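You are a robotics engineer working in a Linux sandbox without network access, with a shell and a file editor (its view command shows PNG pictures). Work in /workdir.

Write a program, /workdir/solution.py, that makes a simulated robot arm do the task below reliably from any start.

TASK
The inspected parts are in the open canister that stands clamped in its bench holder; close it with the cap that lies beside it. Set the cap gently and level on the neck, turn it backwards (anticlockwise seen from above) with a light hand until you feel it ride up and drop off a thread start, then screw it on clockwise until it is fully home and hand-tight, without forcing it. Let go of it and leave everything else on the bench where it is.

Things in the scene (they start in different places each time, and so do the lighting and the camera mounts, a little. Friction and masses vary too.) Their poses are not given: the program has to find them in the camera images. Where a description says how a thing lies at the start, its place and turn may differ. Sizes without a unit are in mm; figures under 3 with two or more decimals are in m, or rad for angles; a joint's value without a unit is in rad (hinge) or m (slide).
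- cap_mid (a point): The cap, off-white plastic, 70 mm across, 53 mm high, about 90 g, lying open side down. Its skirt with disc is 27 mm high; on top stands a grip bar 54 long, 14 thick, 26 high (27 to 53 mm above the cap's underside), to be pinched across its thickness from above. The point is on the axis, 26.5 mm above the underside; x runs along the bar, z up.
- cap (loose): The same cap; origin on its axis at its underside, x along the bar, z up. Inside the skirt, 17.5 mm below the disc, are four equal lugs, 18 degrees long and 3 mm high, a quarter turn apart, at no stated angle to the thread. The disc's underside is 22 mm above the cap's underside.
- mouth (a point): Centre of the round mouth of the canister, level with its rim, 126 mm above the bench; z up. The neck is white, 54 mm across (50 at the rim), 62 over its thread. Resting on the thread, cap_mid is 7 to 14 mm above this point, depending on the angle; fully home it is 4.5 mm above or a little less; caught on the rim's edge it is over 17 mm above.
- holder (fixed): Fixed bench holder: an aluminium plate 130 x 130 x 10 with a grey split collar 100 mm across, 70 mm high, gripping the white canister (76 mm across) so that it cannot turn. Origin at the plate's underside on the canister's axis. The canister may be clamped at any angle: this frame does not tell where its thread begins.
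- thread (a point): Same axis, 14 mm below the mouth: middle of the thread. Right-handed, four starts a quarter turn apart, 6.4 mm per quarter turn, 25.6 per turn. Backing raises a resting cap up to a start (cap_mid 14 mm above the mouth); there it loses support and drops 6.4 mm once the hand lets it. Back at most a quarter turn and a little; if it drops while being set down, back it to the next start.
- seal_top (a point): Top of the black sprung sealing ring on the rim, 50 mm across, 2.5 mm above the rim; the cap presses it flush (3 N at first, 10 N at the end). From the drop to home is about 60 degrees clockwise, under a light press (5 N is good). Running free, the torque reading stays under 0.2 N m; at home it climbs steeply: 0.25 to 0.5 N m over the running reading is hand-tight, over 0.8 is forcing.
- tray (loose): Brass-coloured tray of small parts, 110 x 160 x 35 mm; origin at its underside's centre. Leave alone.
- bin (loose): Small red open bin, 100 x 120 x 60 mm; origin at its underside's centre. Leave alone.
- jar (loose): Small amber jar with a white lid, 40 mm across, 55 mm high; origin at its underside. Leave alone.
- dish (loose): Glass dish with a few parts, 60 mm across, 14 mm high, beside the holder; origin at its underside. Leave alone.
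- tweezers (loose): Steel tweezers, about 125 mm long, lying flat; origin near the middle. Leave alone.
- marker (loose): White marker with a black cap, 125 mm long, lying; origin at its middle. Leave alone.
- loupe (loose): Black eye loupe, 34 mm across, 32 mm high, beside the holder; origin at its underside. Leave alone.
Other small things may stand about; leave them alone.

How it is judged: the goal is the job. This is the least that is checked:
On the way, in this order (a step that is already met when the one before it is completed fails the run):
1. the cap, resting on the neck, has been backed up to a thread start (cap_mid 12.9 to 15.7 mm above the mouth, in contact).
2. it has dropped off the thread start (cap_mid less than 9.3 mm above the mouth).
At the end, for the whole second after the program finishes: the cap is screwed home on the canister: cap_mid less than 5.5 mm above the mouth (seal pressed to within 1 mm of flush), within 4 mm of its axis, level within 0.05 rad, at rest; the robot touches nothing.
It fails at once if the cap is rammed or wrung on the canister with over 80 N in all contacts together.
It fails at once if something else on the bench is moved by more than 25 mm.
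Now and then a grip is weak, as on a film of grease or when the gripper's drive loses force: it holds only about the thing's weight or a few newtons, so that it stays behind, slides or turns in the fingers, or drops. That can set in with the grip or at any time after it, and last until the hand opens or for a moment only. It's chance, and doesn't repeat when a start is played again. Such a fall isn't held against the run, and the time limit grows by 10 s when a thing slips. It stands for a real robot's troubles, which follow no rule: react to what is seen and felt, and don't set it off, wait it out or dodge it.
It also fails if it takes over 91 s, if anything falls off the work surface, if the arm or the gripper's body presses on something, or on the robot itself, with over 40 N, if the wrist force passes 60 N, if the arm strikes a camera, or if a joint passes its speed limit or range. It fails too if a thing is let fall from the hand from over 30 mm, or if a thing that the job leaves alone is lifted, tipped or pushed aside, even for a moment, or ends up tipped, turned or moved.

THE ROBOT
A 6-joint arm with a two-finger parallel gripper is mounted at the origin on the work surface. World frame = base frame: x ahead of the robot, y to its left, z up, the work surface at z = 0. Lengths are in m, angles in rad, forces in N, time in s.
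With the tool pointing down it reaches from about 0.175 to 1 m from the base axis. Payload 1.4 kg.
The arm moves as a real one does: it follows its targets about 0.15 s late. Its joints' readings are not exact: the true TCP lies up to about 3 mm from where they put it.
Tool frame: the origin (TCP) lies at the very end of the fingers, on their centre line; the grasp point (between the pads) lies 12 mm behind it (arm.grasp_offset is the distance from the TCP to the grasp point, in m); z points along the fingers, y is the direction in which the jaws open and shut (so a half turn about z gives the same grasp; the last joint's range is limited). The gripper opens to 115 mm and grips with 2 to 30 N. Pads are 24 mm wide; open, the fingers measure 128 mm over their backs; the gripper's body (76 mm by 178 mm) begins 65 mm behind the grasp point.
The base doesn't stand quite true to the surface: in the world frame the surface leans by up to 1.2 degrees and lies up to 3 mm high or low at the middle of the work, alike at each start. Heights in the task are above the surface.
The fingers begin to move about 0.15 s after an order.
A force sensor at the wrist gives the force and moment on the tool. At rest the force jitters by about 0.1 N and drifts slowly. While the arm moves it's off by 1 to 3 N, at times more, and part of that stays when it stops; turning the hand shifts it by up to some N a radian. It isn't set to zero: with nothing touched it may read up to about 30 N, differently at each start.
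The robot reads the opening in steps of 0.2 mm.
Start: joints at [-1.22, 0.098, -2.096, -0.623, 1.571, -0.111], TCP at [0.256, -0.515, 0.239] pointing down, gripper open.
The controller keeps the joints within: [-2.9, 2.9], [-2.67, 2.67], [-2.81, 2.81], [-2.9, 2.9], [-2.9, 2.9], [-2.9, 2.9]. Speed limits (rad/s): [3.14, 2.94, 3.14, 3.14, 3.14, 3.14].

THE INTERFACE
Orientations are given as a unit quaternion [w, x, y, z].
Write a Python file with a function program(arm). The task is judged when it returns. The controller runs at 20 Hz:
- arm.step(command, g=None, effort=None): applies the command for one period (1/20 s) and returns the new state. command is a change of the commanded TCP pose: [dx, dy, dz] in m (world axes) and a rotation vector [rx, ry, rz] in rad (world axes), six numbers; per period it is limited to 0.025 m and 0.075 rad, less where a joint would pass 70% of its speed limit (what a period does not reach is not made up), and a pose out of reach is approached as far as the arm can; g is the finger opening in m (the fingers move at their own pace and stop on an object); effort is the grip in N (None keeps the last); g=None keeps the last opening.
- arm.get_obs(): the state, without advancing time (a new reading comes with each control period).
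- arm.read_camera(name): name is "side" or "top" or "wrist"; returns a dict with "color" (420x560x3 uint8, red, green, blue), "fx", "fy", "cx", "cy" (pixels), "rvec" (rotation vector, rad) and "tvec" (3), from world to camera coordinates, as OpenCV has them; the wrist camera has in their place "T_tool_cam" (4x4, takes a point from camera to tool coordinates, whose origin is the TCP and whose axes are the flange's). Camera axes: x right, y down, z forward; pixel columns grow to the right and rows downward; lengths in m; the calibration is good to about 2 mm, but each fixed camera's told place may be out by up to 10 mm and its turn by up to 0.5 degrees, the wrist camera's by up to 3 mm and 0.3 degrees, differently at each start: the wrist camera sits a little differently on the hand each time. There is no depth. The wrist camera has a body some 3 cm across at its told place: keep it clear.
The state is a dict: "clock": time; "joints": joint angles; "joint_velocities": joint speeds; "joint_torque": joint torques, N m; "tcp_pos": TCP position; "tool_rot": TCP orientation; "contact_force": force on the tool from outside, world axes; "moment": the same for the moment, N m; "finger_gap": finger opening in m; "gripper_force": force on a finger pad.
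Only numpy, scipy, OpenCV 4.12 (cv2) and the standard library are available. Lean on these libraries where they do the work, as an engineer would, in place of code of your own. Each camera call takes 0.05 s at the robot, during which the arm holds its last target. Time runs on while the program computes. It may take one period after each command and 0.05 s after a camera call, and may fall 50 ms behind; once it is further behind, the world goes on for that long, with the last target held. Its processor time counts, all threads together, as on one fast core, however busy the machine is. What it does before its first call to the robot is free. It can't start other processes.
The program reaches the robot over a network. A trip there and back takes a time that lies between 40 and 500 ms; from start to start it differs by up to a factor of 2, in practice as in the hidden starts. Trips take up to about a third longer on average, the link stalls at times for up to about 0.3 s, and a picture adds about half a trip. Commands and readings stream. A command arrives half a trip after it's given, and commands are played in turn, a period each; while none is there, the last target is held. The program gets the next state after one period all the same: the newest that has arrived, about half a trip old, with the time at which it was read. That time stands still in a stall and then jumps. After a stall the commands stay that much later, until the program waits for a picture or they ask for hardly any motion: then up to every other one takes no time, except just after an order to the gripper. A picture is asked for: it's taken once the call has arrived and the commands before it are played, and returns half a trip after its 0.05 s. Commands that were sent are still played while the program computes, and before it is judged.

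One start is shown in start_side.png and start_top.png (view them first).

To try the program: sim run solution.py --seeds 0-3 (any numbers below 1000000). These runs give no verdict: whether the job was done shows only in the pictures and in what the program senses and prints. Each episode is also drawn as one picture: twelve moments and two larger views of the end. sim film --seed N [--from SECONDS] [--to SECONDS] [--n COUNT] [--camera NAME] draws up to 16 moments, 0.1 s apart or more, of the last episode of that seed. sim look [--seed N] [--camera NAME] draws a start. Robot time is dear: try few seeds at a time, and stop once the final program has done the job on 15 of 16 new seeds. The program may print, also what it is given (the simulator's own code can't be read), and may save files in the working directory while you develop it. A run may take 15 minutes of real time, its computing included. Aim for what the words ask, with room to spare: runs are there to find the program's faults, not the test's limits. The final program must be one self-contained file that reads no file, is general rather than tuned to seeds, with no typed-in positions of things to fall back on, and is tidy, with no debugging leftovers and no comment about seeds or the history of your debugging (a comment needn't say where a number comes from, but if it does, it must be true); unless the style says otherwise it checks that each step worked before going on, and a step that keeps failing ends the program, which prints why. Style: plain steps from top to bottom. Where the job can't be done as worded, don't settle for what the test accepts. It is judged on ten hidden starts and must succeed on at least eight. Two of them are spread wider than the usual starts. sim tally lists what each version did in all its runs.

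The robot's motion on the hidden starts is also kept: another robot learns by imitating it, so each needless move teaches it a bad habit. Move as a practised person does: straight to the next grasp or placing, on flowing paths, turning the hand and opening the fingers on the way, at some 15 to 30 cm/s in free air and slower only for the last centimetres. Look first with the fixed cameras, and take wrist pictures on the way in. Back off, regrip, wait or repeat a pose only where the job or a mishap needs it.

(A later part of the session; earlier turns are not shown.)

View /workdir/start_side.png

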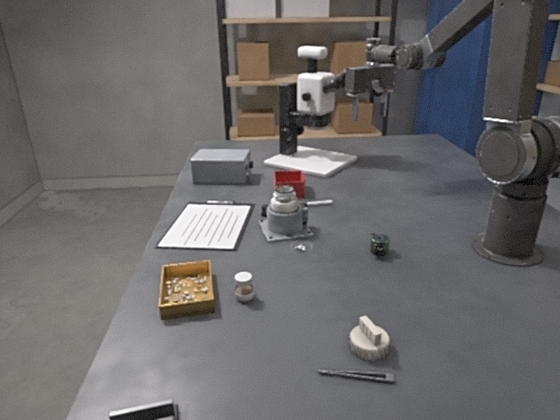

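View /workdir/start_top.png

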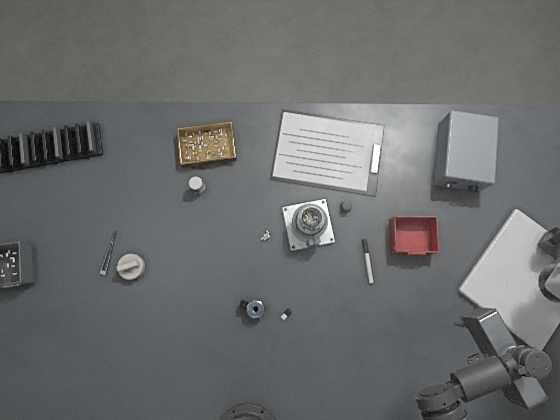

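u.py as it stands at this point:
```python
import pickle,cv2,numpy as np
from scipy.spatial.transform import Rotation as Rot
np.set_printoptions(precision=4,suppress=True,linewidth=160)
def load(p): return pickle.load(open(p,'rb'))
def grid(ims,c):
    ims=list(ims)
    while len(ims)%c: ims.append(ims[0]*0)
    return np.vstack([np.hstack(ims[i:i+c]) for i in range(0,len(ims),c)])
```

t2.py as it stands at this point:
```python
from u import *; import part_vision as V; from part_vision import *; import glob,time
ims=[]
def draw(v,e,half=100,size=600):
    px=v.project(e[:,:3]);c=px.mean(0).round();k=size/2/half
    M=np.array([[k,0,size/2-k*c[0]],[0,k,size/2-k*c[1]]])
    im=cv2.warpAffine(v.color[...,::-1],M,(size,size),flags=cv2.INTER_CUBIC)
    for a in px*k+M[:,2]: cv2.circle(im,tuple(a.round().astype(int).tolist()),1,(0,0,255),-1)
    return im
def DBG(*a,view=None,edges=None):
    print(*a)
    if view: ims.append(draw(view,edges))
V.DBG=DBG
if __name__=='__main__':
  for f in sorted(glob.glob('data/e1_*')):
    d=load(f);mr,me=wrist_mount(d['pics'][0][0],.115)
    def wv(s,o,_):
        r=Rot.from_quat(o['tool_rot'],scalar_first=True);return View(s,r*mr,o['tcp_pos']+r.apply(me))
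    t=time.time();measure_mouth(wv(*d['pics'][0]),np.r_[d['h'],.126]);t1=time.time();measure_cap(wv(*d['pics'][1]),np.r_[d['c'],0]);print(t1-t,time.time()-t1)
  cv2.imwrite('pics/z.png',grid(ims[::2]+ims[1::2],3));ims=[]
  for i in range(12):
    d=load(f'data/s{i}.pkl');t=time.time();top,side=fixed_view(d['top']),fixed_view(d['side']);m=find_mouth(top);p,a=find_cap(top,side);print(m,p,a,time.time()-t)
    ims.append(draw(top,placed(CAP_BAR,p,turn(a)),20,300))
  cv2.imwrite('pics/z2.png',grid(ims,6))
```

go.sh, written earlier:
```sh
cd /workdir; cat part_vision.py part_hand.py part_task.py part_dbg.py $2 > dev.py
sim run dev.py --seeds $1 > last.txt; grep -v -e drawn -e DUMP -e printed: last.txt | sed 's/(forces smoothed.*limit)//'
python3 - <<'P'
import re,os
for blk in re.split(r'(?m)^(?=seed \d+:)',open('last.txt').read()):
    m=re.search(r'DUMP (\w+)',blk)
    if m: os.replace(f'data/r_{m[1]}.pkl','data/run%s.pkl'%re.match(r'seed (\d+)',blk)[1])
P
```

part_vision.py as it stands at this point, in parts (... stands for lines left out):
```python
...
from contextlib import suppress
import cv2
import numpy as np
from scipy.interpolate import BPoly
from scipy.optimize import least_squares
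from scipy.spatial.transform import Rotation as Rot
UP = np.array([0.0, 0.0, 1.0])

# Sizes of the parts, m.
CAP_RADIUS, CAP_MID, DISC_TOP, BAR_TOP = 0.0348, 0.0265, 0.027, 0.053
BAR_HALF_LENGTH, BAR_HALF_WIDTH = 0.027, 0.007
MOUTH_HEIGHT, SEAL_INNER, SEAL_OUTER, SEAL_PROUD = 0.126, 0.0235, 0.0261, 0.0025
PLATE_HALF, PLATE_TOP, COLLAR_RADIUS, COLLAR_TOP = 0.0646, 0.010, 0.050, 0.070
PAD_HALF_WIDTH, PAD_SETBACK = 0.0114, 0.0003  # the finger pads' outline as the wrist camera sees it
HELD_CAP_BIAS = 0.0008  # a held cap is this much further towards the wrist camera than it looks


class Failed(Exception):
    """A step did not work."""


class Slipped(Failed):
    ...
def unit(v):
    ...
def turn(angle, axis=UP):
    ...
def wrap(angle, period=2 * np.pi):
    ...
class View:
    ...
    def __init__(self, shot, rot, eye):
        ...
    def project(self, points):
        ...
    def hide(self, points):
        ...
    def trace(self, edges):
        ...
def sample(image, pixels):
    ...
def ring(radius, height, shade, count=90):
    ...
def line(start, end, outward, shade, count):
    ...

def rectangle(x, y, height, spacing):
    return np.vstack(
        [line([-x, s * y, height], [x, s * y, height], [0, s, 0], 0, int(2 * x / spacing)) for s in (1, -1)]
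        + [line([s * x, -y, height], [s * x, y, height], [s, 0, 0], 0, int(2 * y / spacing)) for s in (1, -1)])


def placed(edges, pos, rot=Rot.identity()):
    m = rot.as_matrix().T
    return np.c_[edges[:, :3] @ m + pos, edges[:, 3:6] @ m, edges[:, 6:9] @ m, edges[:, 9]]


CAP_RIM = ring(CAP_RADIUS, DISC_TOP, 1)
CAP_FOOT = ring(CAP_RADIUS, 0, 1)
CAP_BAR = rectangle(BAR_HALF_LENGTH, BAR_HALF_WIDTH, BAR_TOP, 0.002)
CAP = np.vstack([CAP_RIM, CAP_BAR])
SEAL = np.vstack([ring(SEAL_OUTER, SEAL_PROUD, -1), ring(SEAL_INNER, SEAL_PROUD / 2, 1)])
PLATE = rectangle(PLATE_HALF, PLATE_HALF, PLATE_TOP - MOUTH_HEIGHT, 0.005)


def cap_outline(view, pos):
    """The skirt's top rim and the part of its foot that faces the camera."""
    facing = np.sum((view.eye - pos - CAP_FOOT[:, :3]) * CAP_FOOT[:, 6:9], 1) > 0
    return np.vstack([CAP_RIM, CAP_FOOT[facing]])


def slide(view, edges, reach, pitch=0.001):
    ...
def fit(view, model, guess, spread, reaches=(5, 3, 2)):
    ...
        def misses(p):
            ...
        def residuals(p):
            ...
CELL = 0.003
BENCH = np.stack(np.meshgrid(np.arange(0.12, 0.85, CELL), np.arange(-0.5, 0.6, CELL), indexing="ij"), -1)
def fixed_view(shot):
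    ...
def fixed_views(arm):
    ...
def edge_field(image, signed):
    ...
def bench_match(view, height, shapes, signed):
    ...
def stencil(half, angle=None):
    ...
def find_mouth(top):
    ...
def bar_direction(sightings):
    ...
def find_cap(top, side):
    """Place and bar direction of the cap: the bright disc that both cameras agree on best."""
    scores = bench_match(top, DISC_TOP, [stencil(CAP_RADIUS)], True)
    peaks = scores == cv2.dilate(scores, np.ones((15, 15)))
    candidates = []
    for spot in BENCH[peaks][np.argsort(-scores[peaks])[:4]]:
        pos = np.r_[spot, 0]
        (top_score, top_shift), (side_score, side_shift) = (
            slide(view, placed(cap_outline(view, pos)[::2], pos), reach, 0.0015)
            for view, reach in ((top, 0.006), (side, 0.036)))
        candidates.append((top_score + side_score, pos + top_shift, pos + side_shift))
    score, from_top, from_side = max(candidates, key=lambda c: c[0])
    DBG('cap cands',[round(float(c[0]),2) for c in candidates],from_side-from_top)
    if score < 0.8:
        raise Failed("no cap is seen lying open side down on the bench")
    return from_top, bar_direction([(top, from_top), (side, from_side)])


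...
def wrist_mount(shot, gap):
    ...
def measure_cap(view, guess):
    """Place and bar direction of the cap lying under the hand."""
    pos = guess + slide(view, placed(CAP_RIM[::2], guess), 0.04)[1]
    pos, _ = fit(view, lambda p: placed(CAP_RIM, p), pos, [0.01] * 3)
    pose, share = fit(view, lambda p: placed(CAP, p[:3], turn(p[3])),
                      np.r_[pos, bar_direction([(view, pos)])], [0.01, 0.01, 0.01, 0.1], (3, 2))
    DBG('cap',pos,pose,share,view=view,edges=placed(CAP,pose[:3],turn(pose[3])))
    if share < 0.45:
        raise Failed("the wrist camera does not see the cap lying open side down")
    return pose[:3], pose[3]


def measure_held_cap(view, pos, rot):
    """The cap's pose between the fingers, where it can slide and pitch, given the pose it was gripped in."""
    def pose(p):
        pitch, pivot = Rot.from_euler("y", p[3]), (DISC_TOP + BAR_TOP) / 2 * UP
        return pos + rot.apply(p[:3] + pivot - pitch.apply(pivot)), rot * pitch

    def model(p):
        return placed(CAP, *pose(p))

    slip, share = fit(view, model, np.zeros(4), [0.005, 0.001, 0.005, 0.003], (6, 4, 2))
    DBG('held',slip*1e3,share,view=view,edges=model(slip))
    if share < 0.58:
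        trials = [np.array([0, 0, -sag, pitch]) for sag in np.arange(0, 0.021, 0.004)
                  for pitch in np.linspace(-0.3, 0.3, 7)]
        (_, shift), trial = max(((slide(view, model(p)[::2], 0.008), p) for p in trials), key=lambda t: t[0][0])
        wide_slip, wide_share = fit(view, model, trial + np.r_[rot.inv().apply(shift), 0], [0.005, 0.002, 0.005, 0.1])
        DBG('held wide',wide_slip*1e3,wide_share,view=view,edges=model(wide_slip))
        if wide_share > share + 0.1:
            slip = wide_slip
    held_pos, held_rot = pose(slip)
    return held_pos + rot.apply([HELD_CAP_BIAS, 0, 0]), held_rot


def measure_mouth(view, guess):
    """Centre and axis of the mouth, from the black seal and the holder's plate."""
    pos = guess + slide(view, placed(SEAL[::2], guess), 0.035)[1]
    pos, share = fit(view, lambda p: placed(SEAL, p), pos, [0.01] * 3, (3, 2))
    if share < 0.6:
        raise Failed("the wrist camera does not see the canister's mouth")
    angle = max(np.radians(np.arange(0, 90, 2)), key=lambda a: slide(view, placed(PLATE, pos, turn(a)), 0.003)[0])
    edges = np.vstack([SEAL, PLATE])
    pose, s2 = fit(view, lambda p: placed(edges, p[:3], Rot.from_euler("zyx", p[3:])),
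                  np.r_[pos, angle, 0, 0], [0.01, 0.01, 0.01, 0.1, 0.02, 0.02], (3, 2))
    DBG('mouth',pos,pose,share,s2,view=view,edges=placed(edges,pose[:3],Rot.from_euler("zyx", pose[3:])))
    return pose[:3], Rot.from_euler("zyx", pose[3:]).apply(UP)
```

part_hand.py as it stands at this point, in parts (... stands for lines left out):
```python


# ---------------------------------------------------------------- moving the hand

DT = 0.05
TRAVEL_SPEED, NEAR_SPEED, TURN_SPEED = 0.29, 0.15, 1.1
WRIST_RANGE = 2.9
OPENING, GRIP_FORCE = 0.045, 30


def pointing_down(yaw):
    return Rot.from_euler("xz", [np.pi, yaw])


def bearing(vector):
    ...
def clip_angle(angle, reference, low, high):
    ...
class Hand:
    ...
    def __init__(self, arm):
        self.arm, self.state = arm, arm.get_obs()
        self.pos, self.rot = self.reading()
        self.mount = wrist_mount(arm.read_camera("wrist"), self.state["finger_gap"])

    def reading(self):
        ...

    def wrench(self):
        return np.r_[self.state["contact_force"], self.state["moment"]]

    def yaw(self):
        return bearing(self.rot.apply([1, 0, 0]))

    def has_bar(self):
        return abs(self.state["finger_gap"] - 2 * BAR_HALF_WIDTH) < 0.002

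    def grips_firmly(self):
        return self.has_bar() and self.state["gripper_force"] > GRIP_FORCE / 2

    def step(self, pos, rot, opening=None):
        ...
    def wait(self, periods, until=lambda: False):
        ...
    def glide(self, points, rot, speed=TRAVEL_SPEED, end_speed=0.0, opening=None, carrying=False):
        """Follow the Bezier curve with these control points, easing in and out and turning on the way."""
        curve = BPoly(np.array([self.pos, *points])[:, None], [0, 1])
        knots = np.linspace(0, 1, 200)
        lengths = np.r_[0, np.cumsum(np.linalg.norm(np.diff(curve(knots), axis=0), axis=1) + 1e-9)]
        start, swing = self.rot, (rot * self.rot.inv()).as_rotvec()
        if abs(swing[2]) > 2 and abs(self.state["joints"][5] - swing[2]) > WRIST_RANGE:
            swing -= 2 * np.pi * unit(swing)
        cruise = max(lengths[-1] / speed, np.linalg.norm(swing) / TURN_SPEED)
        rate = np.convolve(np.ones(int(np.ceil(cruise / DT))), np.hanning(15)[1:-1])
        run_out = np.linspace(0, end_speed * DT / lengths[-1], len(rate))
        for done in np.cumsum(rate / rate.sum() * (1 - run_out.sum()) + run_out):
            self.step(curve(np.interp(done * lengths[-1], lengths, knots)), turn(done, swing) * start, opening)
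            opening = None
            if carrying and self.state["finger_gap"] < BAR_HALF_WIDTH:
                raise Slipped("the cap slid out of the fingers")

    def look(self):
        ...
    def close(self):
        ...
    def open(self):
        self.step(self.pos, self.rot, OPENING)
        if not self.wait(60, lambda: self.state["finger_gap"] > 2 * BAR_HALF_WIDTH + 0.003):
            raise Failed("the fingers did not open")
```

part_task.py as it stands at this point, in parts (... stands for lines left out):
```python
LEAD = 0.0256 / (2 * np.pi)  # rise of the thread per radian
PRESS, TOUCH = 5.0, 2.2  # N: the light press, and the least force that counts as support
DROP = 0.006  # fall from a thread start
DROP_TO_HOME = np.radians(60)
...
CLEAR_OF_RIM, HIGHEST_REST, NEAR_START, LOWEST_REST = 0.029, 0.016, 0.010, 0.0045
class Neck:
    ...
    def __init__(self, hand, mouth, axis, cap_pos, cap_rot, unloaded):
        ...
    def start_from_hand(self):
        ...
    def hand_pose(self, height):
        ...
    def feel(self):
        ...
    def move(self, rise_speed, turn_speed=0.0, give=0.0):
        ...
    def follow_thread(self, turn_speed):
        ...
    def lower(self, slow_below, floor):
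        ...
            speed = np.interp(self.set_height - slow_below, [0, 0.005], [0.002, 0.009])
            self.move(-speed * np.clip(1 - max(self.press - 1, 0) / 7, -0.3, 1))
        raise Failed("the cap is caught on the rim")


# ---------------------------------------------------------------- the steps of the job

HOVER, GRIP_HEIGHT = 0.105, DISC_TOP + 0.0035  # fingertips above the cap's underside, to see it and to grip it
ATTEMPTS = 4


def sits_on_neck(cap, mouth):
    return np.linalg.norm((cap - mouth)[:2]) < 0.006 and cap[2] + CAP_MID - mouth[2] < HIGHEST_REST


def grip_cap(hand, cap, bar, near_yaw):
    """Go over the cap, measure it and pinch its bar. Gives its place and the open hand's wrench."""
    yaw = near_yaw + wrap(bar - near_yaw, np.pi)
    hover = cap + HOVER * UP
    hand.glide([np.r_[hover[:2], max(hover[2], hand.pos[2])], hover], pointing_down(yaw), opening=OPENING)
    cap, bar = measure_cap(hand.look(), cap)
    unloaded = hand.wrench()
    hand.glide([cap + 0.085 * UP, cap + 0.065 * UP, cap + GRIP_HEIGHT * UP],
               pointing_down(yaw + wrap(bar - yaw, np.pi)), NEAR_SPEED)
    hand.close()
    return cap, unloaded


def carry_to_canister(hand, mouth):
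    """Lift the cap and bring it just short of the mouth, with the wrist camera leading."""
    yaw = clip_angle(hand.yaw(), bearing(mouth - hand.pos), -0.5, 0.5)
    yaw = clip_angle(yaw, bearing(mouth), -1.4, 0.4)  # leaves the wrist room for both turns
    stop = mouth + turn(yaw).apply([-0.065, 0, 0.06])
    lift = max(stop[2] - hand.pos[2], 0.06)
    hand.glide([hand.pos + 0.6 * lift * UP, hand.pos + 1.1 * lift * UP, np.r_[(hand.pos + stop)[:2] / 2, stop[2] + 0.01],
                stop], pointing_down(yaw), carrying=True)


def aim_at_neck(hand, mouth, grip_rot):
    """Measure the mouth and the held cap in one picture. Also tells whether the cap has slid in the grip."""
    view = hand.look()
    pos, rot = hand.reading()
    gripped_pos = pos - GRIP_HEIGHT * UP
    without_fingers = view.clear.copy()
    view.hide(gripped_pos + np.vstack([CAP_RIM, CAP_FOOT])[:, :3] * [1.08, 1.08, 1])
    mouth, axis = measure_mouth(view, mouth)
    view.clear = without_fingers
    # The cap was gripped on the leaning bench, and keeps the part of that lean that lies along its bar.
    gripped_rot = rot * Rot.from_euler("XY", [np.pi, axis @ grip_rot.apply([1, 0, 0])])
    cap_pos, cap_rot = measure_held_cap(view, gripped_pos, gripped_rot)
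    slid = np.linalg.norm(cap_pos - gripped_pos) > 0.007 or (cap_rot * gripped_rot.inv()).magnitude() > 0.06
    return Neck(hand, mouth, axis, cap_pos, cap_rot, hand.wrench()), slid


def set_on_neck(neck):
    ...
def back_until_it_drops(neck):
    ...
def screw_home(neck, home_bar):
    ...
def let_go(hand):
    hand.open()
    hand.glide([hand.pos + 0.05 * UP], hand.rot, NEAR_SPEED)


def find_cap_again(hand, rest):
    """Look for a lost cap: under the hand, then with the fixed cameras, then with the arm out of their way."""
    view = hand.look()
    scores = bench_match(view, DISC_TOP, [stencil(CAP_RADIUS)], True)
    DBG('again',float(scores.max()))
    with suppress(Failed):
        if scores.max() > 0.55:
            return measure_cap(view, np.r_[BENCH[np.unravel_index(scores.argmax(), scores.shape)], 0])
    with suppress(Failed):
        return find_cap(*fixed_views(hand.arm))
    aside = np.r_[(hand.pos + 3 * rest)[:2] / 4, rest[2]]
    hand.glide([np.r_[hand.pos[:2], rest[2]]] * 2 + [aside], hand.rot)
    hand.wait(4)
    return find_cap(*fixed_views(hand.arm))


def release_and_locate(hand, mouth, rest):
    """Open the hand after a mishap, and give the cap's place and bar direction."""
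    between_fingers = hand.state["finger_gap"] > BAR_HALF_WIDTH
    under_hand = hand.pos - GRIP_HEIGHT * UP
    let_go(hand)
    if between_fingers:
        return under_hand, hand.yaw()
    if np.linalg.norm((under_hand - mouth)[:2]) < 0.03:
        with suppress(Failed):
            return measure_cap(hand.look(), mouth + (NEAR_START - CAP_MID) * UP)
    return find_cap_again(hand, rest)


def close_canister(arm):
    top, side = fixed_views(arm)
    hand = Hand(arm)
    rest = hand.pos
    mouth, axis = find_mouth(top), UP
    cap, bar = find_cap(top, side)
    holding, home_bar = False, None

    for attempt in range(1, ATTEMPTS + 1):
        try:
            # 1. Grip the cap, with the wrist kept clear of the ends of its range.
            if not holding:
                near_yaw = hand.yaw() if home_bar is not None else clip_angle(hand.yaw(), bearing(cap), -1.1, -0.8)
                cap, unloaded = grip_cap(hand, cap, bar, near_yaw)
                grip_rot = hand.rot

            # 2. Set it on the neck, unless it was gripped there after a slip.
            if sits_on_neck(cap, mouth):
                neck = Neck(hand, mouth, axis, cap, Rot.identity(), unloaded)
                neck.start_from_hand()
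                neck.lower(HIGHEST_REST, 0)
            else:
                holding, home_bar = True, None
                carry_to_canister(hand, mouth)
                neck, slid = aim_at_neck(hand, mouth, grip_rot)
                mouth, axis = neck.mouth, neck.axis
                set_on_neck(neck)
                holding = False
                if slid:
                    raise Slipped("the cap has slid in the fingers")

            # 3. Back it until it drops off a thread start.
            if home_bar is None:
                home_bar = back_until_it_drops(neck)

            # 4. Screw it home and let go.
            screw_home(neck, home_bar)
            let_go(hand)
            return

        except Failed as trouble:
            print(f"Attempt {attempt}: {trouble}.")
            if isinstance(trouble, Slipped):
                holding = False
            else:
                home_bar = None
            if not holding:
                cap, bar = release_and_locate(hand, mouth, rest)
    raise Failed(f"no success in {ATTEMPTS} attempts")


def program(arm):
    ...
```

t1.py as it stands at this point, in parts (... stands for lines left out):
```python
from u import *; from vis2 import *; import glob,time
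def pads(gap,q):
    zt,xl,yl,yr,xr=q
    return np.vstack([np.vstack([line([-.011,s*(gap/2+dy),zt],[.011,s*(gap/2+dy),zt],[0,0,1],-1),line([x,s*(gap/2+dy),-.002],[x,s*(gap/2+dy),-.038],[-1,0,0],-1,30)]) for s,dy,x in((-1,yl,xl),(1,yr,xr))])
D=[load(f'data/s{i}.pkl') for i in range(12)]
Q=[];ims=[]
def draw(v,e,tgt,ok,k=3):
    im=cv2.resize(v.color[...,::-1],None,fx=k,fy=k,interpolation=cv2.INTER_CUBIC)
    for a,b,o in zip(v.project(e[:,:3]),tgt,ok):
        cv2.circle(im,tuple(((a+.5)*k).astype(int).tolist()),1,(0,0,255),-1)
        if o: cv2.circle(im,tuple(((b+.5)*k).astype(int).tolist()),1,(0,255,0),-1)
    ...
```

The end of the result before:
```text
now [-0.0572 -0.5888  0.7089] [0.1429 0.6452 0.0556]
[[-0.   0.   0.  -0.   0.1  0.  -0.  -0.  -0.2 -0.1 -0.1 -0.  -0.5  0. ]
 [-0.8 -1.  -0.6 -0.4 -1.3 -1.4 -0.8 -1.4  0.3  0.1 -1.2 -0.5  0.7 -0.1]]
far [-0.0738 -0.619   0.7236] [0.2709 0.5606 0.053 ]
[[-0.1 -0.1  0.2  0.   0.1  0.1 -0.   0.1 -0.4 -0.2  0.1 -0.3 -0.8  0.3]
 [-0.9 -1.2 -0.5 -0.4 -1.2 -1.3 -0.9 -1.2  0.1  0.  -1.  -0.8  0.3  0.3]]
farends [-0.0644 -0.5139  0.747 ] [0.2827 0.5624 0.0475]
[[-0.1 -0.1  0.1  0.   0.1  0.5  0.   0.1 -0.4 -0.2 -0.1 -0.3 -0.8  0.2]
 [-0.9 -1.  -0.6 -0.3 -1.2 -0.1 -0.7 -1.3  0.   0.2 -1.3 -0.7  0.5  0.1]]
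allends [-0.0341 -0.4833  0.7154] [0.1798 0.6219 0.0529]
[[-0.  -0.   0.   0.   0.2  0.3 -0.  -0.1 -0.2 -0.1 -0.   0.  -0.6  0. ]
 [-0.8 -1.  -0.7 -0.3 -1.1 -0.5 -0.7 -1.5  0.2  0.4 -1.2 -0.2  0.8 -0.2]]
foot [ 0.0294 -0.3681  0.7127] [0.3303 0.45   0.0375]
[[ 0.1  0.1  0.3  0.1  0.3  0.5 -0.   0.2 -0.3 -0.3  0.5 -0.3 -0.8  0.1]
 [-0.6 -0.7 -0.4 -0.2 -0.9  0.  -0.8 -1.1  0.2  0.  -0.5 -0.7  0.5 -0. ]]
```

```bash
cd /workdir; python3 - <<'E'
def edit(f,pairs):
    s=open(f).read()
    for a,b in pairs:
        assert a in s,a
        s=s.replace(a,b)
    open(f,'w').write(s)
edit('part_vision.py',[("HELD_CAP_BIAS = 0.0008","HELD_CAP_BIAS = 0.0005"),
("SEAL = np.vstack",'''# In the hand the near side of the rim fades into the lit skirt, so the skirt's foot stands in for it.
HELD_CAP = np.vstack([[e for e in ring(CAP_RADIUS, DISC_TOP, 1, 180) if e[0] < 0.014],
                      [e for e in ring(CAP_RADIUS, 0, 0) if e[0] > 0.024], CAP_BAR,
                      [e for e in rectangle(BAR_HALF_LENGTH, BAR_HALF_WIDTH, BAR_TOP, 0.0011) if e[6]]])
SEAL = np.vstack'''),
("return placed(CAP, *pose(p))","return placed(HELD_CAP, *pose(p))"),("[0.005, 0.00005, 0.005, 0.003]","[0.005, 0.001, 0.005, 0.003]"),
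("model(p)[::2], 0.008","model(p)[::3], 0.008"),
("held_pos, held_rot = pose(slip)","held_pos, held_rot = pose(slip * [1, 0, 1, 1])  # the pads centre the bar between them")])
edit('part_task.py',[("self.height < expected + 0.001","self.height < expected + 0.0005")])
E
cat > inj.py <<'E'

_p2=program
def program(arm):
    import os
    plan=open('plan.txt').read().split('\n');phase,delay,mode=plan[0].split();open('plan.txt','w').write('\n'.join(plan[1:]));print('INJECT',plan[0])
    S=dict(n=None,done=False);G=globals();orig=G[phase]
    def wrapped(*a):
        if S['n'] is None:S['n']=-int(float(delay)*20)
        return orig(*a)
    G[phase]=wrapped
    class A:
        get_obs=staticmethod(arm.get_obs);read_camera=staticmethod(arm.read_camera)
        def step(self,c,g=None,e=None):
            if S['n'] is not None:
                S['n']+=1
                if S['n']==1: g,e=(.017,30) if mode=='drop' else (0,2)
                if S['n']==6 and mode=='drop' and g is None: g,e=0,30
            return arm.step(c,g,e)
    _p2(A())
E
i=20; for p in "carry_to_canister 1.1 drop" "set_on_neck 0.0 drop" "set_on_neck 0.8 drop" "screw_home 1.2 weak"; do echo "$p" > plan.txt; bash go.sh $i inj.py | grep -v -e mount ; cp $(grep -o '/workdir/pics/film.*png' last.txt) pics/f$i.png; i=$((i+1)); done
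python3 - <<'E'
from u import *
cv2.imwrite('pics/f.png',np.vstack([cv2.imread(f'pics/f{i}.png')[675:] for i in range(20,24)]))
E
```

View /workdir/pics/f.png

```text
seed 20: stopped at 14.92 s: the force at the wrist passed 60 N (14.92 s, 0.82 s of it while the program computed)
  peaks : {'wrist_N': 60.17, 'joint_speed': 0.34}
    INJECT carry_to_canister 1.1 drop
    0.0 cap cands [1.37, 0.79, 0.93, 0.74] [ 0.003  -0.0345  0.    ]
    4.1 cap [0.4851 0.0482 0.0024] [0.4843 0.0479 0.0002 3.0683] 0.7059
    8.1 mouth [ 0.5333 -0.1903  0.1244  0.0161 -0.0001  0.0296] 1.0 0.9787
    8.1 held [ 1.8075 -0.126   2.908  -0.0914] 0.2868
    8.1 held wide [ -1.5967  -3.2128 -13.7801  18.378 ] 0.3597
    Attempt 1: the cap slid out of the fingers.
    10.6 again 0.7188
    10.6 cap [ 0.4329 -0.1203 -0.0011] [ 0.4328 -0.1205  0.0015  0.6536] 0.75
    13.3 cap [ 0.4327 -0.1248 -0.0034] [ 0.4323 -0.1237 -0.0002  0.5354] 0.4868
1 run
seed 21: ran (19.5 s, 0.68 s of it while the program computed)
  peaks : {'wrist_N': 8.49, 'joint_speed': 0.23}
    INJECT set_on_neck 0.0 drop
    0.0 cap cands [1.53, 0.62, 0.81, 1.02] [-0.018  -0.0075  0.    ]
    4.5 cap [0.6263 0.0879 0.0036] [0.6265 0.0879 0.0032 1.7712] 0.6933
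    Attempt 1: the cap slid out of the fingers.
    9.0 again 0.7603
    9.0 cap [0.625  0.0889 0.0038] [0.6251 0.089  0.003  1.7564] 0.8228
    10.6 cap [0.6253 0.0881 0.0042] [0.6253 0.0881 0.0034 1.7586] 0.7632
    15.0 mouth [ 0.4394 -0.2139  0.1239  1.1548  0.0037  0.0235] 0.9944 0.9559
    15.0 held [-1.2106  0.0664 -2.1777 -1.5291] 0.6794
    Attempt 2: the cap slid out of the fingers.
    Traceback (most recent call last):
      File "/workdir/dev.py", line 659, in close_canister
        set_on_neck(neck)
        ~~~~~~~~~~~^^^^^^
      File "/workdir/dev.py", line 714, in wrapped
        return orig(*a)
      File "/workdir/dev.py", line 548, in set_on_neck
        neck.hand.glide(way_in, neck.level, NEAR_SPEED, end_speed=0.009, carrying=True)
        ~~~~~~~~~~~~~~~^^^^^^^^^^^^^^^^^^^^^^^^^^^^^^^^^^^^^^^^^^^^^^^^^^^^^^^^^^^^^^^^
      File "/workdir/dev.py", line 376, in glide
        raise Slipped("the cap slid out of the fingers")
    program.Slipped: the cap slid out of the fingers
    
    During handling of the above exception, another exception occurred:
    
    Traceback (most recent call last):
      File "/workdir/dev.py", line 702, in program
        try: _program(arm)
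             ~~~~~~~~^^^^^
      File "/workdir/dev.py", line 686, in program
        close_canister(arm)
        ~~~~~~~~~~~~~~^^^^^
      File "/workdir/dev.py", line 680, in close_canister
        cap, bar = release_and_locate(hand, mouth, rest)
                   ~~~~~~~~~~~~~~~~~~^^^^^^^^^^^^^^^^^^^
      File "/workdir/dev.py", line 629, in release_and_locate
        return measure_cap(hand.look(), mouth + (NEAR_START - CAP_MID) * UP)
                                                 ^^^^^^^^^^
    NameError: name 'NEAR_START' is not defined. Did you mean: 'AT_START'?
    
1 run
seed 22: ran (43.97 s, 1.52 s of it while the program computed)
  peaks : {'wrist_N': 35.3, 'joint_speed': 0.38}
    INJECT set_on_neck 0.8 drop
    0.0 cap cands [1.49, 0.88, 0.72, 0.9] [-0.003  -0.0165  0.    ]
    5.3 cap [0.5758 0.3249 0.0085] [0.5759 0.3251 0.0076 1.6568] 0.7171
    10.2 mouth [ 0.4952 -0.1489  0.125   0.1508  0.0004  0.0211] 1.0 0.9627
    10.2 held [-1.3157  0.1303 -3.3365 -4.6589] 0.7424
    Attempt 1: the cap is caught on the rim.
    16.8 mouth [ 0.4965 -0.1488  0.1267  0.1519 -0.0055  0.0212] 1.0 0.9966
    16.8 held [-3.0048 -0.7493 -4.6202 -3.7263] 0.3284
    16.8 held wide [  -5.3056    4.1841  -20.3229 -187.1302] 0.6225
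    23.1 set 0.0126 [ 0.3354 -1.53   -0.0306]
    Attempt 2: the cap has slid in the fingers.
    25.6 cap [ 0.5045 -0.1462  0.1296] [ 0.504  -0.1475  0.1286  0.1221] 0.5513
    30.2 mouth [ 0.4954 -0.1487  0.1254  0.1499 -0.0003  0.0207] 1.0 0.9763
    30.2 held [-1.0208  1.9012 -6.4795  1.9304] 0.2794
    30.2 held wide [ -2.3607   0.7111 -20.9942 358.633 ] 0.5674
    Attempt 3: the cap is caught on the rim.
    35.8 mouth [ 0.4954 -0.1485  0.125   0.1518  0.0002  0.021 ] 1.0 0.9762
    35.8 held [ 1.1762  1.0029 -2.6828  3.9072] 0.3869
    35.8 held wide [ -7.0593   0.0331 -18.9751 194.7805] 0.5802
    41.1 set 0.0146 [0.0952 0.7847 0.0165]
    Attempt 4: the cap has slid in the fingers.
    Stopped: no success in 4 attempts.
1 run
seed 23: ran (42.23 s, 0.76 s of it while the program computed)
  peaks : {'wrist_N': 11.98, 'joint_speed': 0.22}
    INJECT screw_home 1.2 weak
    0.0 cap cands [1.48, 0.67, 0.88, 0.65] [-0.006  -0.0105  0.    ]
    4.8 cap [0.5651 0.22   0.009 ] [0.5636 0.2203 0.0059 2.8251] 0.7568
    Attempt 1: the cap slid out of the fingers.
    9.8 again 0.7734
    9.8 cap [0.561  0.2212 0.0072] [0.561  0.2208 0.0073 2.7667] 0.7923
    11.6 cap [0.5635 0.2189 0.0104] [0.563  0.219  0.0093 2.7826] 0.634
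    16.1 mouth [ 0.5399 -0.1416  0.1248  1.1772  0.0016  0.0264] 1.0 0.979
    16.1 held [-2.0336  0.1281 -4.8263  1.3636] 0.7557
    22.5 set 0.0101 [0. 0. 0.]
    28.2 drop: crest 0.014 [-0.  66.2 77.3] fall 0.0056 land 0.0092 [-0.0317 -0.1107 -0.0029]
    Attempt 2: the grip gave way while turning the cap.
    32.0 cap [ 0.5394 -0.1425  0.106 ] [ 0.5392 -0.1428  0.1051  2.911 ] 0.7451
    39.3 home 0.0041 past 8.2453 run 0.1515 tq 0.5296 [-1.0958 -0.505  -0.0116]
    The cap is screwed home, hand-tight.
1 run
```

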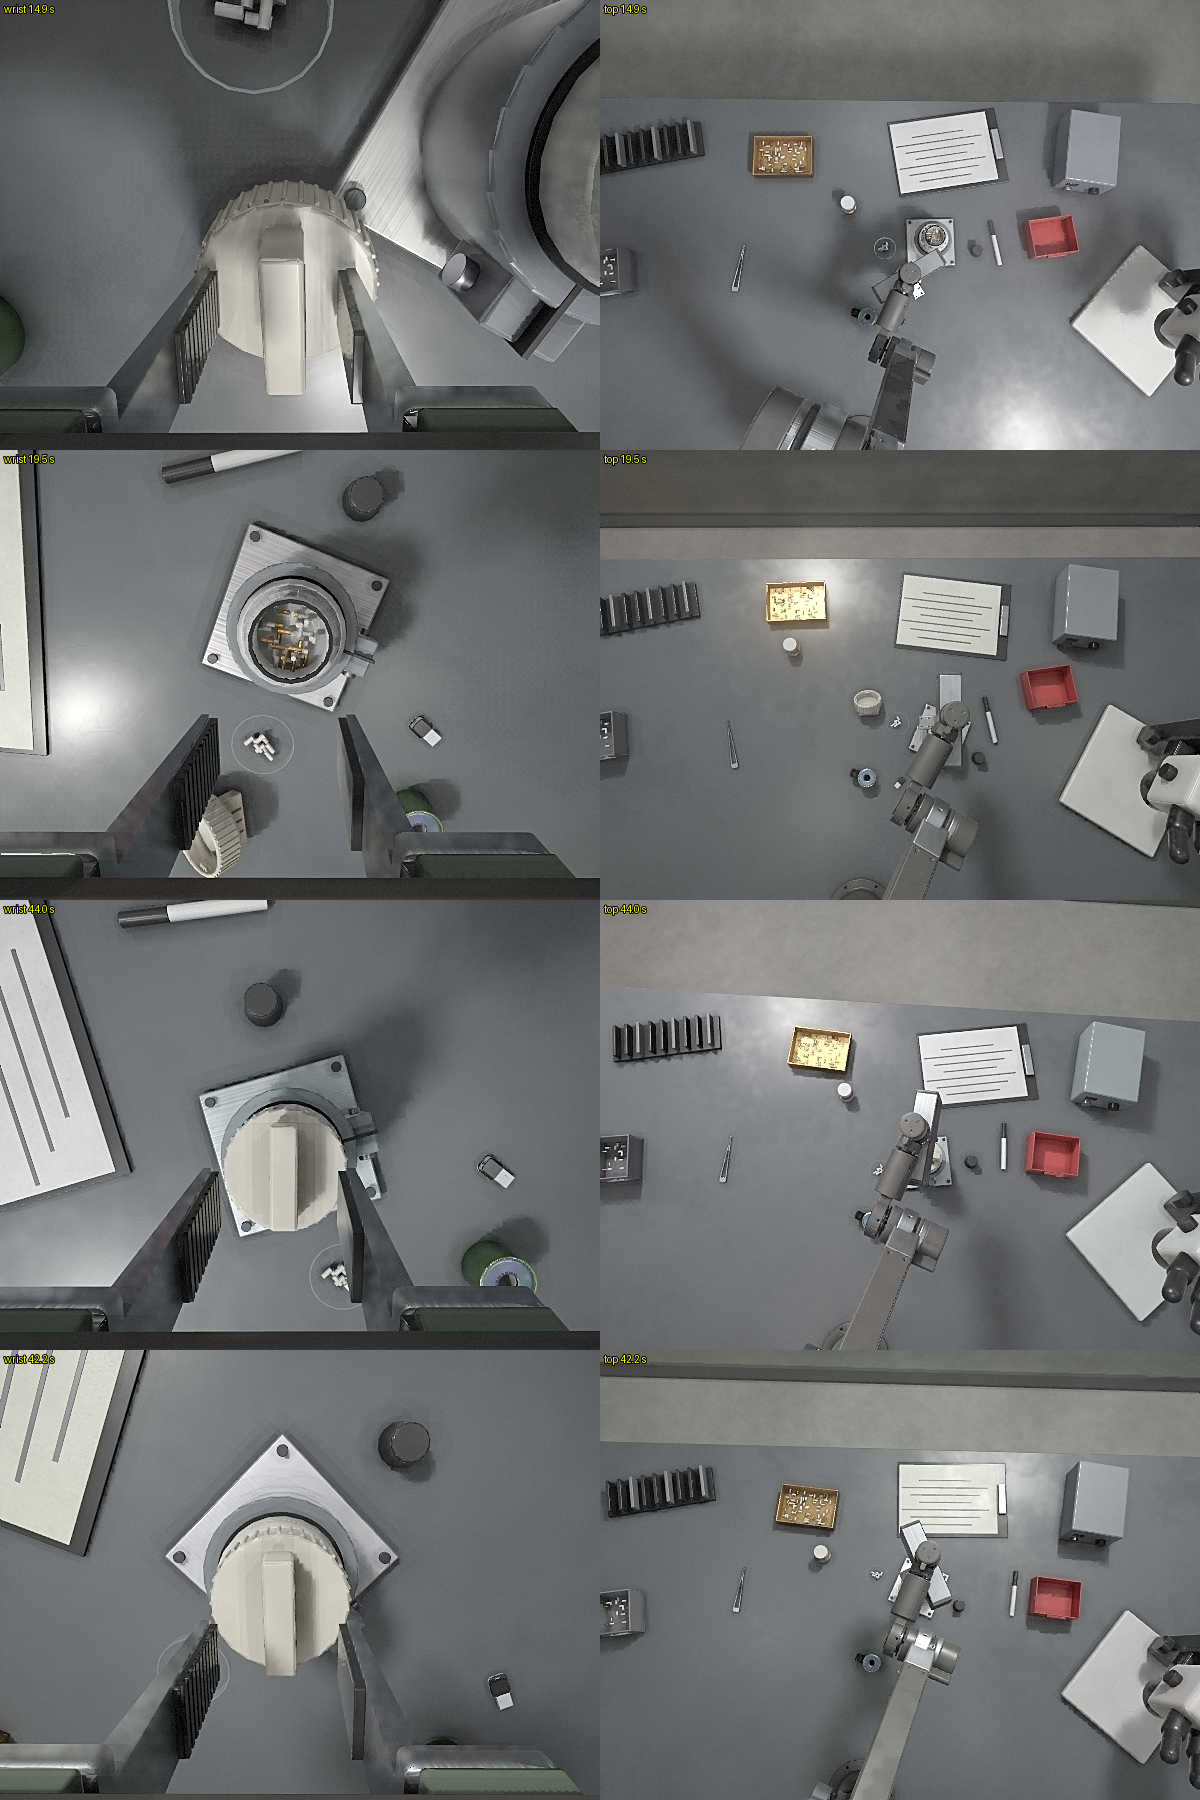

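```bash
cd /workdir; cat > t8.py <<'E'
from t2 import *
ends=np.array([e for e in rectangle(.027,.007,.053,.0011) if e[6]])
R={};P=[]
for n in list(range(17))+[20,21,22,23]:
  d=load(f'data/run{n}.pkl')
  for k,s,q,eye,e in d['views']:
    if k!='cap' or e[0,2]>.06 or eye[2]>.29: continue
    rot,_=Rot.align_vectors(e[:,:3]-e[:,:3].mean(0),CAP[:,:3]-CAP[:,:3].mean(0));pos=e[0,:3]-rot.apply(CAP[0,:3])
    if pos[1]<-.1: continue
    v=View(s,Rot.from_quat(q),eye);g=np.r_[pos[:2]+.0103,0];sc,sh=slide(v,placed(CAP_RIM[::2],g),.03);g=g+sh;a=rot.as_rotvec()[2]
    wrong=slide(v,placed(CAP_RIM[::2],g+.02*UP),.03)[0]
    P.append(np.r_[1,pos[:2],n,sc,wrong])
    rim=ring(.0348,.027,1,180);foot=ring(.0348,0,0);to=unit((eye-g)*[1,1,0])
    far=rim[rim[:,6:9]@to<.4];ft=foot[foot[:,6:9]@to>.75]
    for name,(o,b,rc) in dict(now=(CAP_RIM,CAP_BAR,(3,2)),far=(far,CAP_BAR,(3,2)),farends=(far,np.vstack([CAP_BAR,ends]),(3,2)),farends4=(far,np.vstack([CAP_BAR,ends]),(4,3,2)),foot=(np.vstack([far,ft]),np.vstack([CAP_BAR,ends]),(3,2))).items():
        p,_=fit(v,lambda p:placed(o,p),g,[.01]*3)
        R.setdefault(name+'0',[]).append(np.r_[p,0,_])
        p,sh=fit(v,lambda p:np.vstack([placed(o,p[:3]),placed(b,p[:3],turn(p[3]))]),np.r_[p,a],[.01]*3+[.1],rc);R.setdefault(name,[]).append(np.r_[p,sh])
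P=np.array(P);print(P[:,3:].T.round(2))
for k,r in R.items():
    r=np.array(r);c=np.linalg.lstsq(P[:,:3],r[:,2])[0];e=(r[:,2]-P[:,:3]@c)*1e3;print(k,c,r[:,2].mean().round(4),e.std().round(2),r[:,4].min().round(2),e.round(1))
E
python3 t8.py
```

```text
[[ 0.    1.    2.    3.    4.    5.    6.    7.    8.    9.   10.   10.   11.   12.   13.   14.   15.   16.   20.   21.   21.   22.   23.   23.  ]
 [ 0.71  0.68  0.67  0.52  0.65  0.65  0.67  0.71  0.71  0.73  0.65  0.72  0.48  0.62  0.7   0.66  0.65  0.7   0.75  0.73  0.74  0.61  0.71  0.65]
 [ 0.41  0.41  0.38  0.42  0.39  0.41  0.38  0.44  0.42  0.38  0.39  0.39  0.44  0.38  0.41  0.39  0.42  0.37  0.35  0.36  0.42  0.43  0.4   0.44]]
now0 [ 0.0062 -0.0023  0.0045] 0.0059 1.83 0.6 [ 0.2 -0.2 -2.2  1.1  0.7 -0.1 -0.2  3.3 -0.9 -2.4 -1.3 -0.7  1.6 -1.7 -1.6 -0.6  2.5 -1.2 -2.4 -1.7 -1.   1.9  2.7  4.1]
now [ 0.0045 -0.0013  0.0056] 0.005 1.85 0.59 [ 0.6 -0.1 -2.   1.4 -0.8  0.2 -0.1  4.4 -1.7 -1.3 -0.9 -0.9  2.2 -1.5 -1.4 -0.3  2.4 -0.9 -3.6 -1.5 -0.6  1.9  1.1  3.6]
far0 [ 0.006  -0.0055  0.0096] 0.0051 1.08 0.73 [ 0.1 -0.9 -1.2  0.7  2.   0.8  0.1  1.5  0.  -2.2 -0.7  0.   1.8 -0.3 -1.3 -0.6 -0.3 -1.1 -0.7 -1.1 -0.1  1.7  0.7  1. ]
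far [ 0.0051 -0.0048  0.0105] 0.0048 1.14 0.65 [ 0.4  0.  -1.2  1.1  0.6  0.7  0.1  1.4 -0.4 -1.9 -0.8 -0.4  2.6 -0.6 -1.5 -0.2 -0.5 -1.8 -1.3 -0.7  0.5  1.6  1.3  1. ]
farends0 [ 0.006  -0.0055  0.0096] 0.0051 1.08 0.73 [ 0.1 -0.9 -1.2  0.7  2.   0.8  0.1  1.5  0.  -2.2 -0.7  0.   1.8 -0.3 -1.3 -0.6 -0.3 -1.1 -0.7 -1.1 -0.1  1.7  0.7  1. ]
farends [ 0.0026 -0.0007  0.009 ] 0.0042 1.5 0.67 [ 1.3  1.  -1.1  2.  -0.9  0.6  0.4  0.5 -1.9 -1.7 -0.1 -1.6  3.1 -2.3 -1.4  0.2  0.8 -2.5 -1.5 -0.6  0.9  2.2  1.4  1.3]
farends40 [ 0.006  -0.0055  0.0096] 0.0051 1.08 0.73 [ 0.1 -0.9 -1.2  0.7  2.   0.8  0.1  1.5  0.  -2.2 -0.7  0.   1.8 -0.3 -1.3 -0.6 -0.3 -1.1 -0.7 -1.1 -0.1  1.7  0.7  1. ]
farends4 [0.0022 0.0002 0.0087] 0.0042 1.55 0.66 [ 1.3  1.  -1.2  2.1 -0.9  0.7  0.5  0.4 -1.9 -1.6 -0.1 -1.   3.  -2.9 -1.4  0.2  1.  -2.7 -1.4 -0.7  0.8  2.2  1.4  1.4]
foot0 [ 0.0048 -0.0047  0.0104] 0.0046 0.85 0.66 [ 0.  -0.8 -0.8  0.5  1.9  1.  -0.5  1.4  0.6 -0.9 -0.3 -0.5  1.4  0.1 -1.3 -0.7 -0.3 -0.7 -0.6 -0.9 -0.5  0.8  0.   0.9]
foot [ 0.0041 -0.0039  0.0103] 0.0042 1.07 0.65 [ 0.5  0.2 -0.8  1.4 -0.6  0.8  0.1  1.  -0.  -0.9 -0.5 -1.6  2.6 -0.  -1.6  0.2 -0.3 -2.  -1.2 -0.8  0.7  0.8  0.9  1.3]
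```

```bash
cd /workdir; cat > ed.py <<'E'
def edit(f,pairs):
    s=open(f).read()
    for p in pairs:
        if len(p)==2:
            assert p[0] in s,p[0]
            s=s.replace(*p)
        else:
            a=s.index(p[0]);b=s.index(p[1],a);s=s[:a]+p[2]+s[b:]
    open(f,'w').write(s)
E
python3 - <<'E'
from ed import edit
edit('part_vision.py',[
("CAP_RIM = ring","SEAL = np.vstack",'''CAP_RIM = ring(CAP_RADIUS, DISC_TOP, 1, 180)
CAP_FOOT = ring(CAP_RADIUS, 0, 0)
CAP_BAR = rectangle(BAR_HALF_LENGTH, BAR_HALF_WIDTH, BAR_TOP, 0.002)
BAR_ENDS = np.vstack([line([x, -0.006, BAR_TOP], [x, 0.006, BAR_TOP], [np.sign(x), 0, 0], 0, 12)
                      for x in (BAR_HALF_LENGTH, -BAR_HALF_LENGTH)])
'''),
("def cap_outline","def slide",'''def cap_outline(eye):
    """The skirt's outline seen from this point of the cap's frame: its rim on the far side, its foot on the near."""
    towards = unit(eye * [1, 1, 0])
    return np.vstack([CAP_RIM[CAP_RIM[:, 6:9] @ towards < 0.4], CAP_FOOT[CAP_FOOT[:, 6:9] @ towards > 0.72]])


'''),
("cap_outline(view, pos)[::2]","cap_outline(view.eye - pos)[::2]"),
("    pos = guess + slide(view, placed(CAP_RIM","def measure_held_cap",'''    outline, fits = cap_outline(view.eye - guess), []
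    for higher in (0, -0.01, 0.01, -0.02):
        start = guess + higher * UP
        start += slide(view, placed(CAP_RIM[::4], start), 0.04)[1]
        fits.append(fit(view, lambda p: placed(outline, p), start, [0.01] * 3))
        if fits[-1][1] > 0.65:
            break
    pos, share = max(fits, key=lambda f: f[1])
    if share < 0.45:
        raise Failed("the wrist camera does not see the cap lying open side down")
    pose, _ = fit(view, lambda p: placed(CAP_BAR, p[:3], turn(p[3])),
                  np.r_[pos, bar_direction([(view, pos)])], [0.001, 0.001, 0.001, 0.1], (3, 2))
    DBG('cap',pos,pose[3],share,len(fits),view=view,edges=np.vstack([placed(outline,pos),placed(CAP_BAR,pose[:3],turn(pose[3]))]))
    return pos, pose[3]


'''),
("def measure_held_cap(view, pos, rot):","def measure_held_cap(view, pos, rot, bar):"),
('''gripped in."""
''','''gripped in."""
    edges = np.vstack([cap_outline(rot.inv().apply(view.eye - pos)),
                       placed(np.vstack([CAP_BAR, BAR_ENDS]), np.zeros(3), turn(bar))])

'''),
("placed(HELD_CAP,","placed(edges,"),
])
edit('part_hand.py',[
("OPENING, GRIP_FORCE = 0.045, 30","FINGER_ROOM, GRIP_FORCE = 0.031, 30"),
('''        self.mount =''','''        self.lengthwise = False  # whether the bar is pinched at its ends and not across its thickness
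        self.mount ='''),
("    def has_bar","    def step",'''    def grip_width(self):
        return 2 * (BAR_HALF_LENGTH if self.lengthwise else BAR_HALF_WIDTH)

    def bar_turn(self):
        return np.pi / 2 if self.lengthwise else 0.0

    def grips_firmly(self):
        return (abs(self.state["finger_gap"] - self.grip_width()) < 0.002
                and self.state["gripper_force"] > GRIP_FORCE / 2)

    def check_not_empty(self):
        if self.state["finger_gap"] < BAR_HALF_WIDTH:
            raise Slipped("the cap slid out of the fingers")

'''),
("            if carrying and","    def look",'''            if carrying:
                self.check_not_empty()

'''),
("        rate = np.convolve","        if cruise < DT / 10:\n            return\n        rate = np.convolve"),
("self.rot, OPENING)","self.rot, self.grip_width() + FINGER_ROOM)"),
("> 2 * BAR_HALF_WIDTH + 0.003","> self.grip_width() + FINGER_ROOM / 2"),
])
edit('part_task.py',[
("DISC_TOP + 0.0035","DISC_TOP + 0.004"),("ATTEMPTS = 4","ATTEMPTS = 5"),
("def grip_yaw",'''def body_clears_canister(cap, yaw, mouth):
    """Whether the gripper's body passes the canister when the cap is gripped at this yaw."""
    beyond_body = np.abs(turn(-yaw).apply(mouth - cap)[:2]) - BODY_HALF_SIZE
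    return cap[2] > COLLAR_TOP / 2 or np.linalg.norm(np.maximum(beyond_body, 0)) > CANISTER_RADIUS


def grip_yaw'''),
("ATTEMPTS = 5","BODY_HALF_SIZE, CANISTER_RADIUS = np.array([0.038, 0.089]), 0.038\nATTEMPTS = 5"),
("def grip_cap(hand, cap, bar, near_yaw)","def grip_cap(hand, cap, bar, mouth, near_yaw)"),
("    yaw = near_yaw + wrap(bar - near_yaw, np.pi)\n",'''    hand.lengthwise = not body_clears_canister(cap, bar, mouth)
    yaw = near_yaw + wrap(bar + hand.bar_turn() - near_yaw, np.pi)
    if not body_clears_canister(cap, yaw, mouth):
        raise Failed("the cap lies too close to the canister to be gripped")
'''),
("pointing_down(yaw), opening=OPENING)","pointing_down(yaw),\n               opening=hand.grip_width() + FINGER_ROOM)"),
("wrap(bar - yaw, np.pi)","wrap(bar + hand.bar_turn() - yaw, np.pi)"),
("grip_cap(hand, cap, bar, near_yaw)","grip_cap(hand, cap, bar, mouth, near_yaw)"),
("    view = hand.look()\n    pos, rot","    view = hand.look()\n    hand.check_not_empty()\n    pos, rot"),
("gripped_pos, gripped_rot)","gripped_pos, gripped_rot, hand.bar_turn())"),
("hand.pos + 0.05 * UP]","hand.pos + (HOVER - GRIP_HEIGHT) * UP]"),
('''between_fingers = hand.state["finger_gap"] > BAR_HALF_WIDTH''','''between_fingers = BAR_HALF_WIDTH < hand.state["finger_gap"] < hand.grip_width() + 0.8 * FINGER_ROOM'''),
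("return under_hand, hand.yaw()","return under_hand, hand.yaw() + hand.bar_turn()"),
("(NEAR_START - CAP_MID)","(AT_START - CAP_MID)"),
("    hand.glide([hand.pos + 0.6 * lift","def aim_at_neck",'''    midway = np.r_[(hand.pos + stop)[:2] / 2, stop[2] + 0.01]
    hand.glide([hand.pos + 0.6 * lift * UP, hand.pos + 1.1 * lift * UP, midway, stop], pointing_down(yaw),
               carrying=True)


'''),
])
E
python3 - <<'E'
from t2 import *
for i in range(12):
    d=load(f'data/s{i}.pkl');print(find_cap(fixed_view(d['top']),fixed_view(d['side'])))
E
for p in "20 carry_to_canister 1.1 drop" "22 set_on_neck 0.8 drop" "24 back_until_it_drops 1.0 weak" "25 carry_to_canister 0.9 drop"; do set -- $p; echo "$2 $3 $4" > plan.txt; bash go.sh $1 inj.py | grep -v -e mount ; cp $(grep -o '/workdir/pics/film.*png' last.txt) pics/f$1.png; done
```

```text
cap cands [1.65, 0.93, 0.64, 0.84] [-0.012 -0.006  0.   ]
(array([0.474, 0.178, 0.   ]), np.float64(1.117010721276371))
cap cands [1.53, 1.07, 0.98, 0.86] [ 0.0045 -0.027   0.    ]
(array([0.4305, 0.331 , 0.    ]), np.float64(1.53588974175501))
cap cands [1.46, 0.84, 0.69, 0.85] [-0.003  -0.0045  0.    ]
(array([0.666 , 0.1315, 0.    ]), np.float64(0.13962634015954636))
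cap cands [1.45, 0.82, 1.16, 1.03] [-0.003 -0.03   0.   ]
(array([0.465 , 0.2845, 0.    ]), np.float64(2.5830872929516078))
cap cands [1.53, 0.88, 0.79, 0.65] [ 0.003 -0.009  0.   ]
(array([0.603 , 0.2455, 0.    ]), np.float64(3.07177948351002))
cap cands [1.7, 0.8, 0.85, 0.67] [-0.0015 -0.009   0.    ]
(array([0.591 , 0.1585, 0.    ]), np.float64(1.3962634015954636))
cap cands [1.61, 1.11, 0.85, 0.88] [ 0.0015 -0.006   0.    ]
(array([0.6045, 0.3355, 0.    ]), np.float64(1.6057029118347832))
cap cands [1.47, 0.98, 0.69, 0.85] [ 0.     -0.0345  0.    ]
(array([0.5895, 0.034 , 0.    ]), np.float64(0.0))
cap cands [1.56, 0.98, 0.8, 1.14] [-0.0105 -0.027   0.    ]
(array([0.5265, 0.2395, 0.    ]), np.float64(0.4188790204786391))
cap cands [1.58, 0.77, 0.85, 0.66] [-0.012  -0.0015  0.    ]
(array([0.6495, 0.2935, 0.    ]), np.float64(0.4886921905584123))
cap cands [1.56, 0.96, 0.88, 0.73] [-0.0045 -0.003   0.    ]
(array([0.4545, 0.322 , 0.    ]), np.float64(0.4188790204786391))
cap cands [1.57, 0.9, 1.1, 0.93] [ 0.0165 -0.0225  0.    ]
(array([0.4485, 0.232 , 0.    ]), np.float64(2.0943951023931953))
seed 20: ran (44.26 s, 0.94 s of it while the program computed)
  peaks : {'wrist_N': 10.46, 'joint_speed': 0.33}
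    INJECT carry_to_canister 1.1 drop
    0.0 cap cands [1.45, 0.67, 0.86, 0.9] [ 0.003  -0.0345  0.    ]
    4.1 cap [0.4852 0.0484 0.0025] 3.0733 0.7581 1
    Attempt 1: the cap slid out of the fingers.
    10.4 again 0.7406
    10.4 cap [ 0.4598 -0.1303  0.0077] 2.9683 0.8222 1
    12.4 cap [ 0.4594 -0.1313  0.0059] 2.9426 0.7742 1
    16.0 mouth [ 0.5338 -0.1905  0.1256  0.0196 -0.0002  0.0266] 1.0 0.9899
    16.0 held [ 1.0599 -0.7588 -1.2538  3.0654] 0.4672
    16.0 held wide [  -6.1158   -0.4167   -2.0691 -196.1014] 0.7364
    21.9 set 0.0113 [ 0.0038 -0.0009 -0.    ]
    Attempt 2: the cap has slid in the fingers.
    24.6 cap [ 0.5338 -0.1904  0.1097] 2.9311 0.7623 1
    30.6 drop: crest 0.0112 [-0.  13.9 22.2] fall 0.0059 land 0.0059 [-0.3635  0.4805  0.0127]
    Attempt 3: the grip gave way while turning the cap.
    33.4 cap [ 0.5324 -0.1904  0.104 ] 0.1381 0.728 1
    41.1 home 0.001 past 5.8495 run 0.0853 tq 0.4475 [-1.7542  0.4677  0.0121]
    The cap is screwed home, hand-tight.
1 run
seed 22: ran (33.92 s, 0.57 s of it while the program computed)
  peaks : {'wrist_N': 9.93, 'joint_speed': 0.25}
    INJECT set_on_neck 0.8 drop
    0.0 cap cands [1.55, 0.83, 0.82, 0.88] [-0.0075 -0.0165  0.    ]
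    5.2 cap [0.576  0.3263 0.006 ] 1.6583 0.7724 1
    10.2 mouth [ 0.4952 -0.1489  0.125   0.1506  0.0006  0.021 ] 1.0 0.9661
    10.2 held [-0.0266  0.1246 -1.5152 -4.7792] 0.7279
    17.8 set 0.0094 [0. 0. 0.]
    Attempt 1: the grip gave way while turning the cap.
    19.8 cap [ 0.4955 -0.1482  0.1132] 1.6709 0.7016 1
    25.0 drop: crest 0.0145 [ 0.   9.5 21.2] fall 0.0055 land 0.0098 [0.0563 0.6449 0.0135]
    30.8 home 0.0057 past 5.4379 run 0.1311 tq 0.4952 [0.0537 0.6462 0.0135]
    The cap is screwed home, hand-tight.
1 run
seed 24: ran (36.09 s, 0.62 s of it while the program computed)
  peaks : {'wrist_N': 8.69, 'joint_speed': 0.26}
    INJECT back_until_it_drops 1.0 weak
    0.0 cap cands [1.5, 1.14, 1.03, 0.94] [ 0.006  -0.0375  0.    ]
    4.9 cap [0.4296 0.2962 0.0046] 2.9541 0.7692 1
    9.7 mouth [ 0.557  -0.2056  0.1245  0.0031 -0.0016  0.0242] 0.9667 0.9408
    9.7 held [-0.0364  0.1875 -0.1792 -0.3889] 0.7578
    16.6 set 0.0089 [0. 0. 0.]
    Attempt 1: the grip gave way while turning the cap.
    20.3 cap [ 0.5569 -0.2044  0.1074] 2.6522 0.784 1
    27.6 drop: crest 0.0116 [ 0.  43.2 52.3] fall 0.0056 land 0.0066 [-0.5202  1.0894  0.0255]
    33.1 home 0.0025 past 2.7756 run 0.1025 tq 0.4489 [-0.528   1.093   0.0256]
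    The cap is screwed home, hand-tight.
1 run
seed 25: ran (41.66 s, 0.68 s of it while the program computed)
  peaks : {'wrist_N': 8.32, 'joint_speed': 0.27}
    INJECT carry_to_canister 0.9 drop
    0.0 cap cands [1.41, 1.08, 0.77, 0.91] [-0.0015 -0.012   0.    ]
    4.7 cap [0.4757 0.1918 0.0039] 0.0189 0.8231 1
    Attempt 1: the cap slid out of the fingers.
    10.9 again 0.3219
    10.9 cap cands [1.41, 0.81, 0.7, 0.74] [ 0.0045 -0.0345  0.    ]
    13.9 cap [0.4828 0.0216 0.0019] 2.6594 0.7852 1
    18.3 mouth [ 0.5894 -0.3023  0.1227  1.4314 -0.0052  0.0264] 0.9944 0.9727
    18.3 held [-0.5861  0.0487 -1.1358  0.1535] 0.7099
    23.4 set 0.0131 [0.0126 0.0022 0.0001]
    25.8 drop: crest 0.0128 [0.  0.6 7.1] fall 0.0052 land 0.0081 [ 0.0424 -0.0316 -0.0006]
    32.5 drop: crest 0.0134 [  7.1  91.8 100.5] fall 0.0059 land 0.0081 [ 0.0697 -0.0186 -0.0001]
    38.5 home 0.0041 past 6.7153 run 0.0502 tq 0.4056 [ 0.0697 -0.0186 -0.0001]
    The cap is screwed home, hand-tight.
1 run
```

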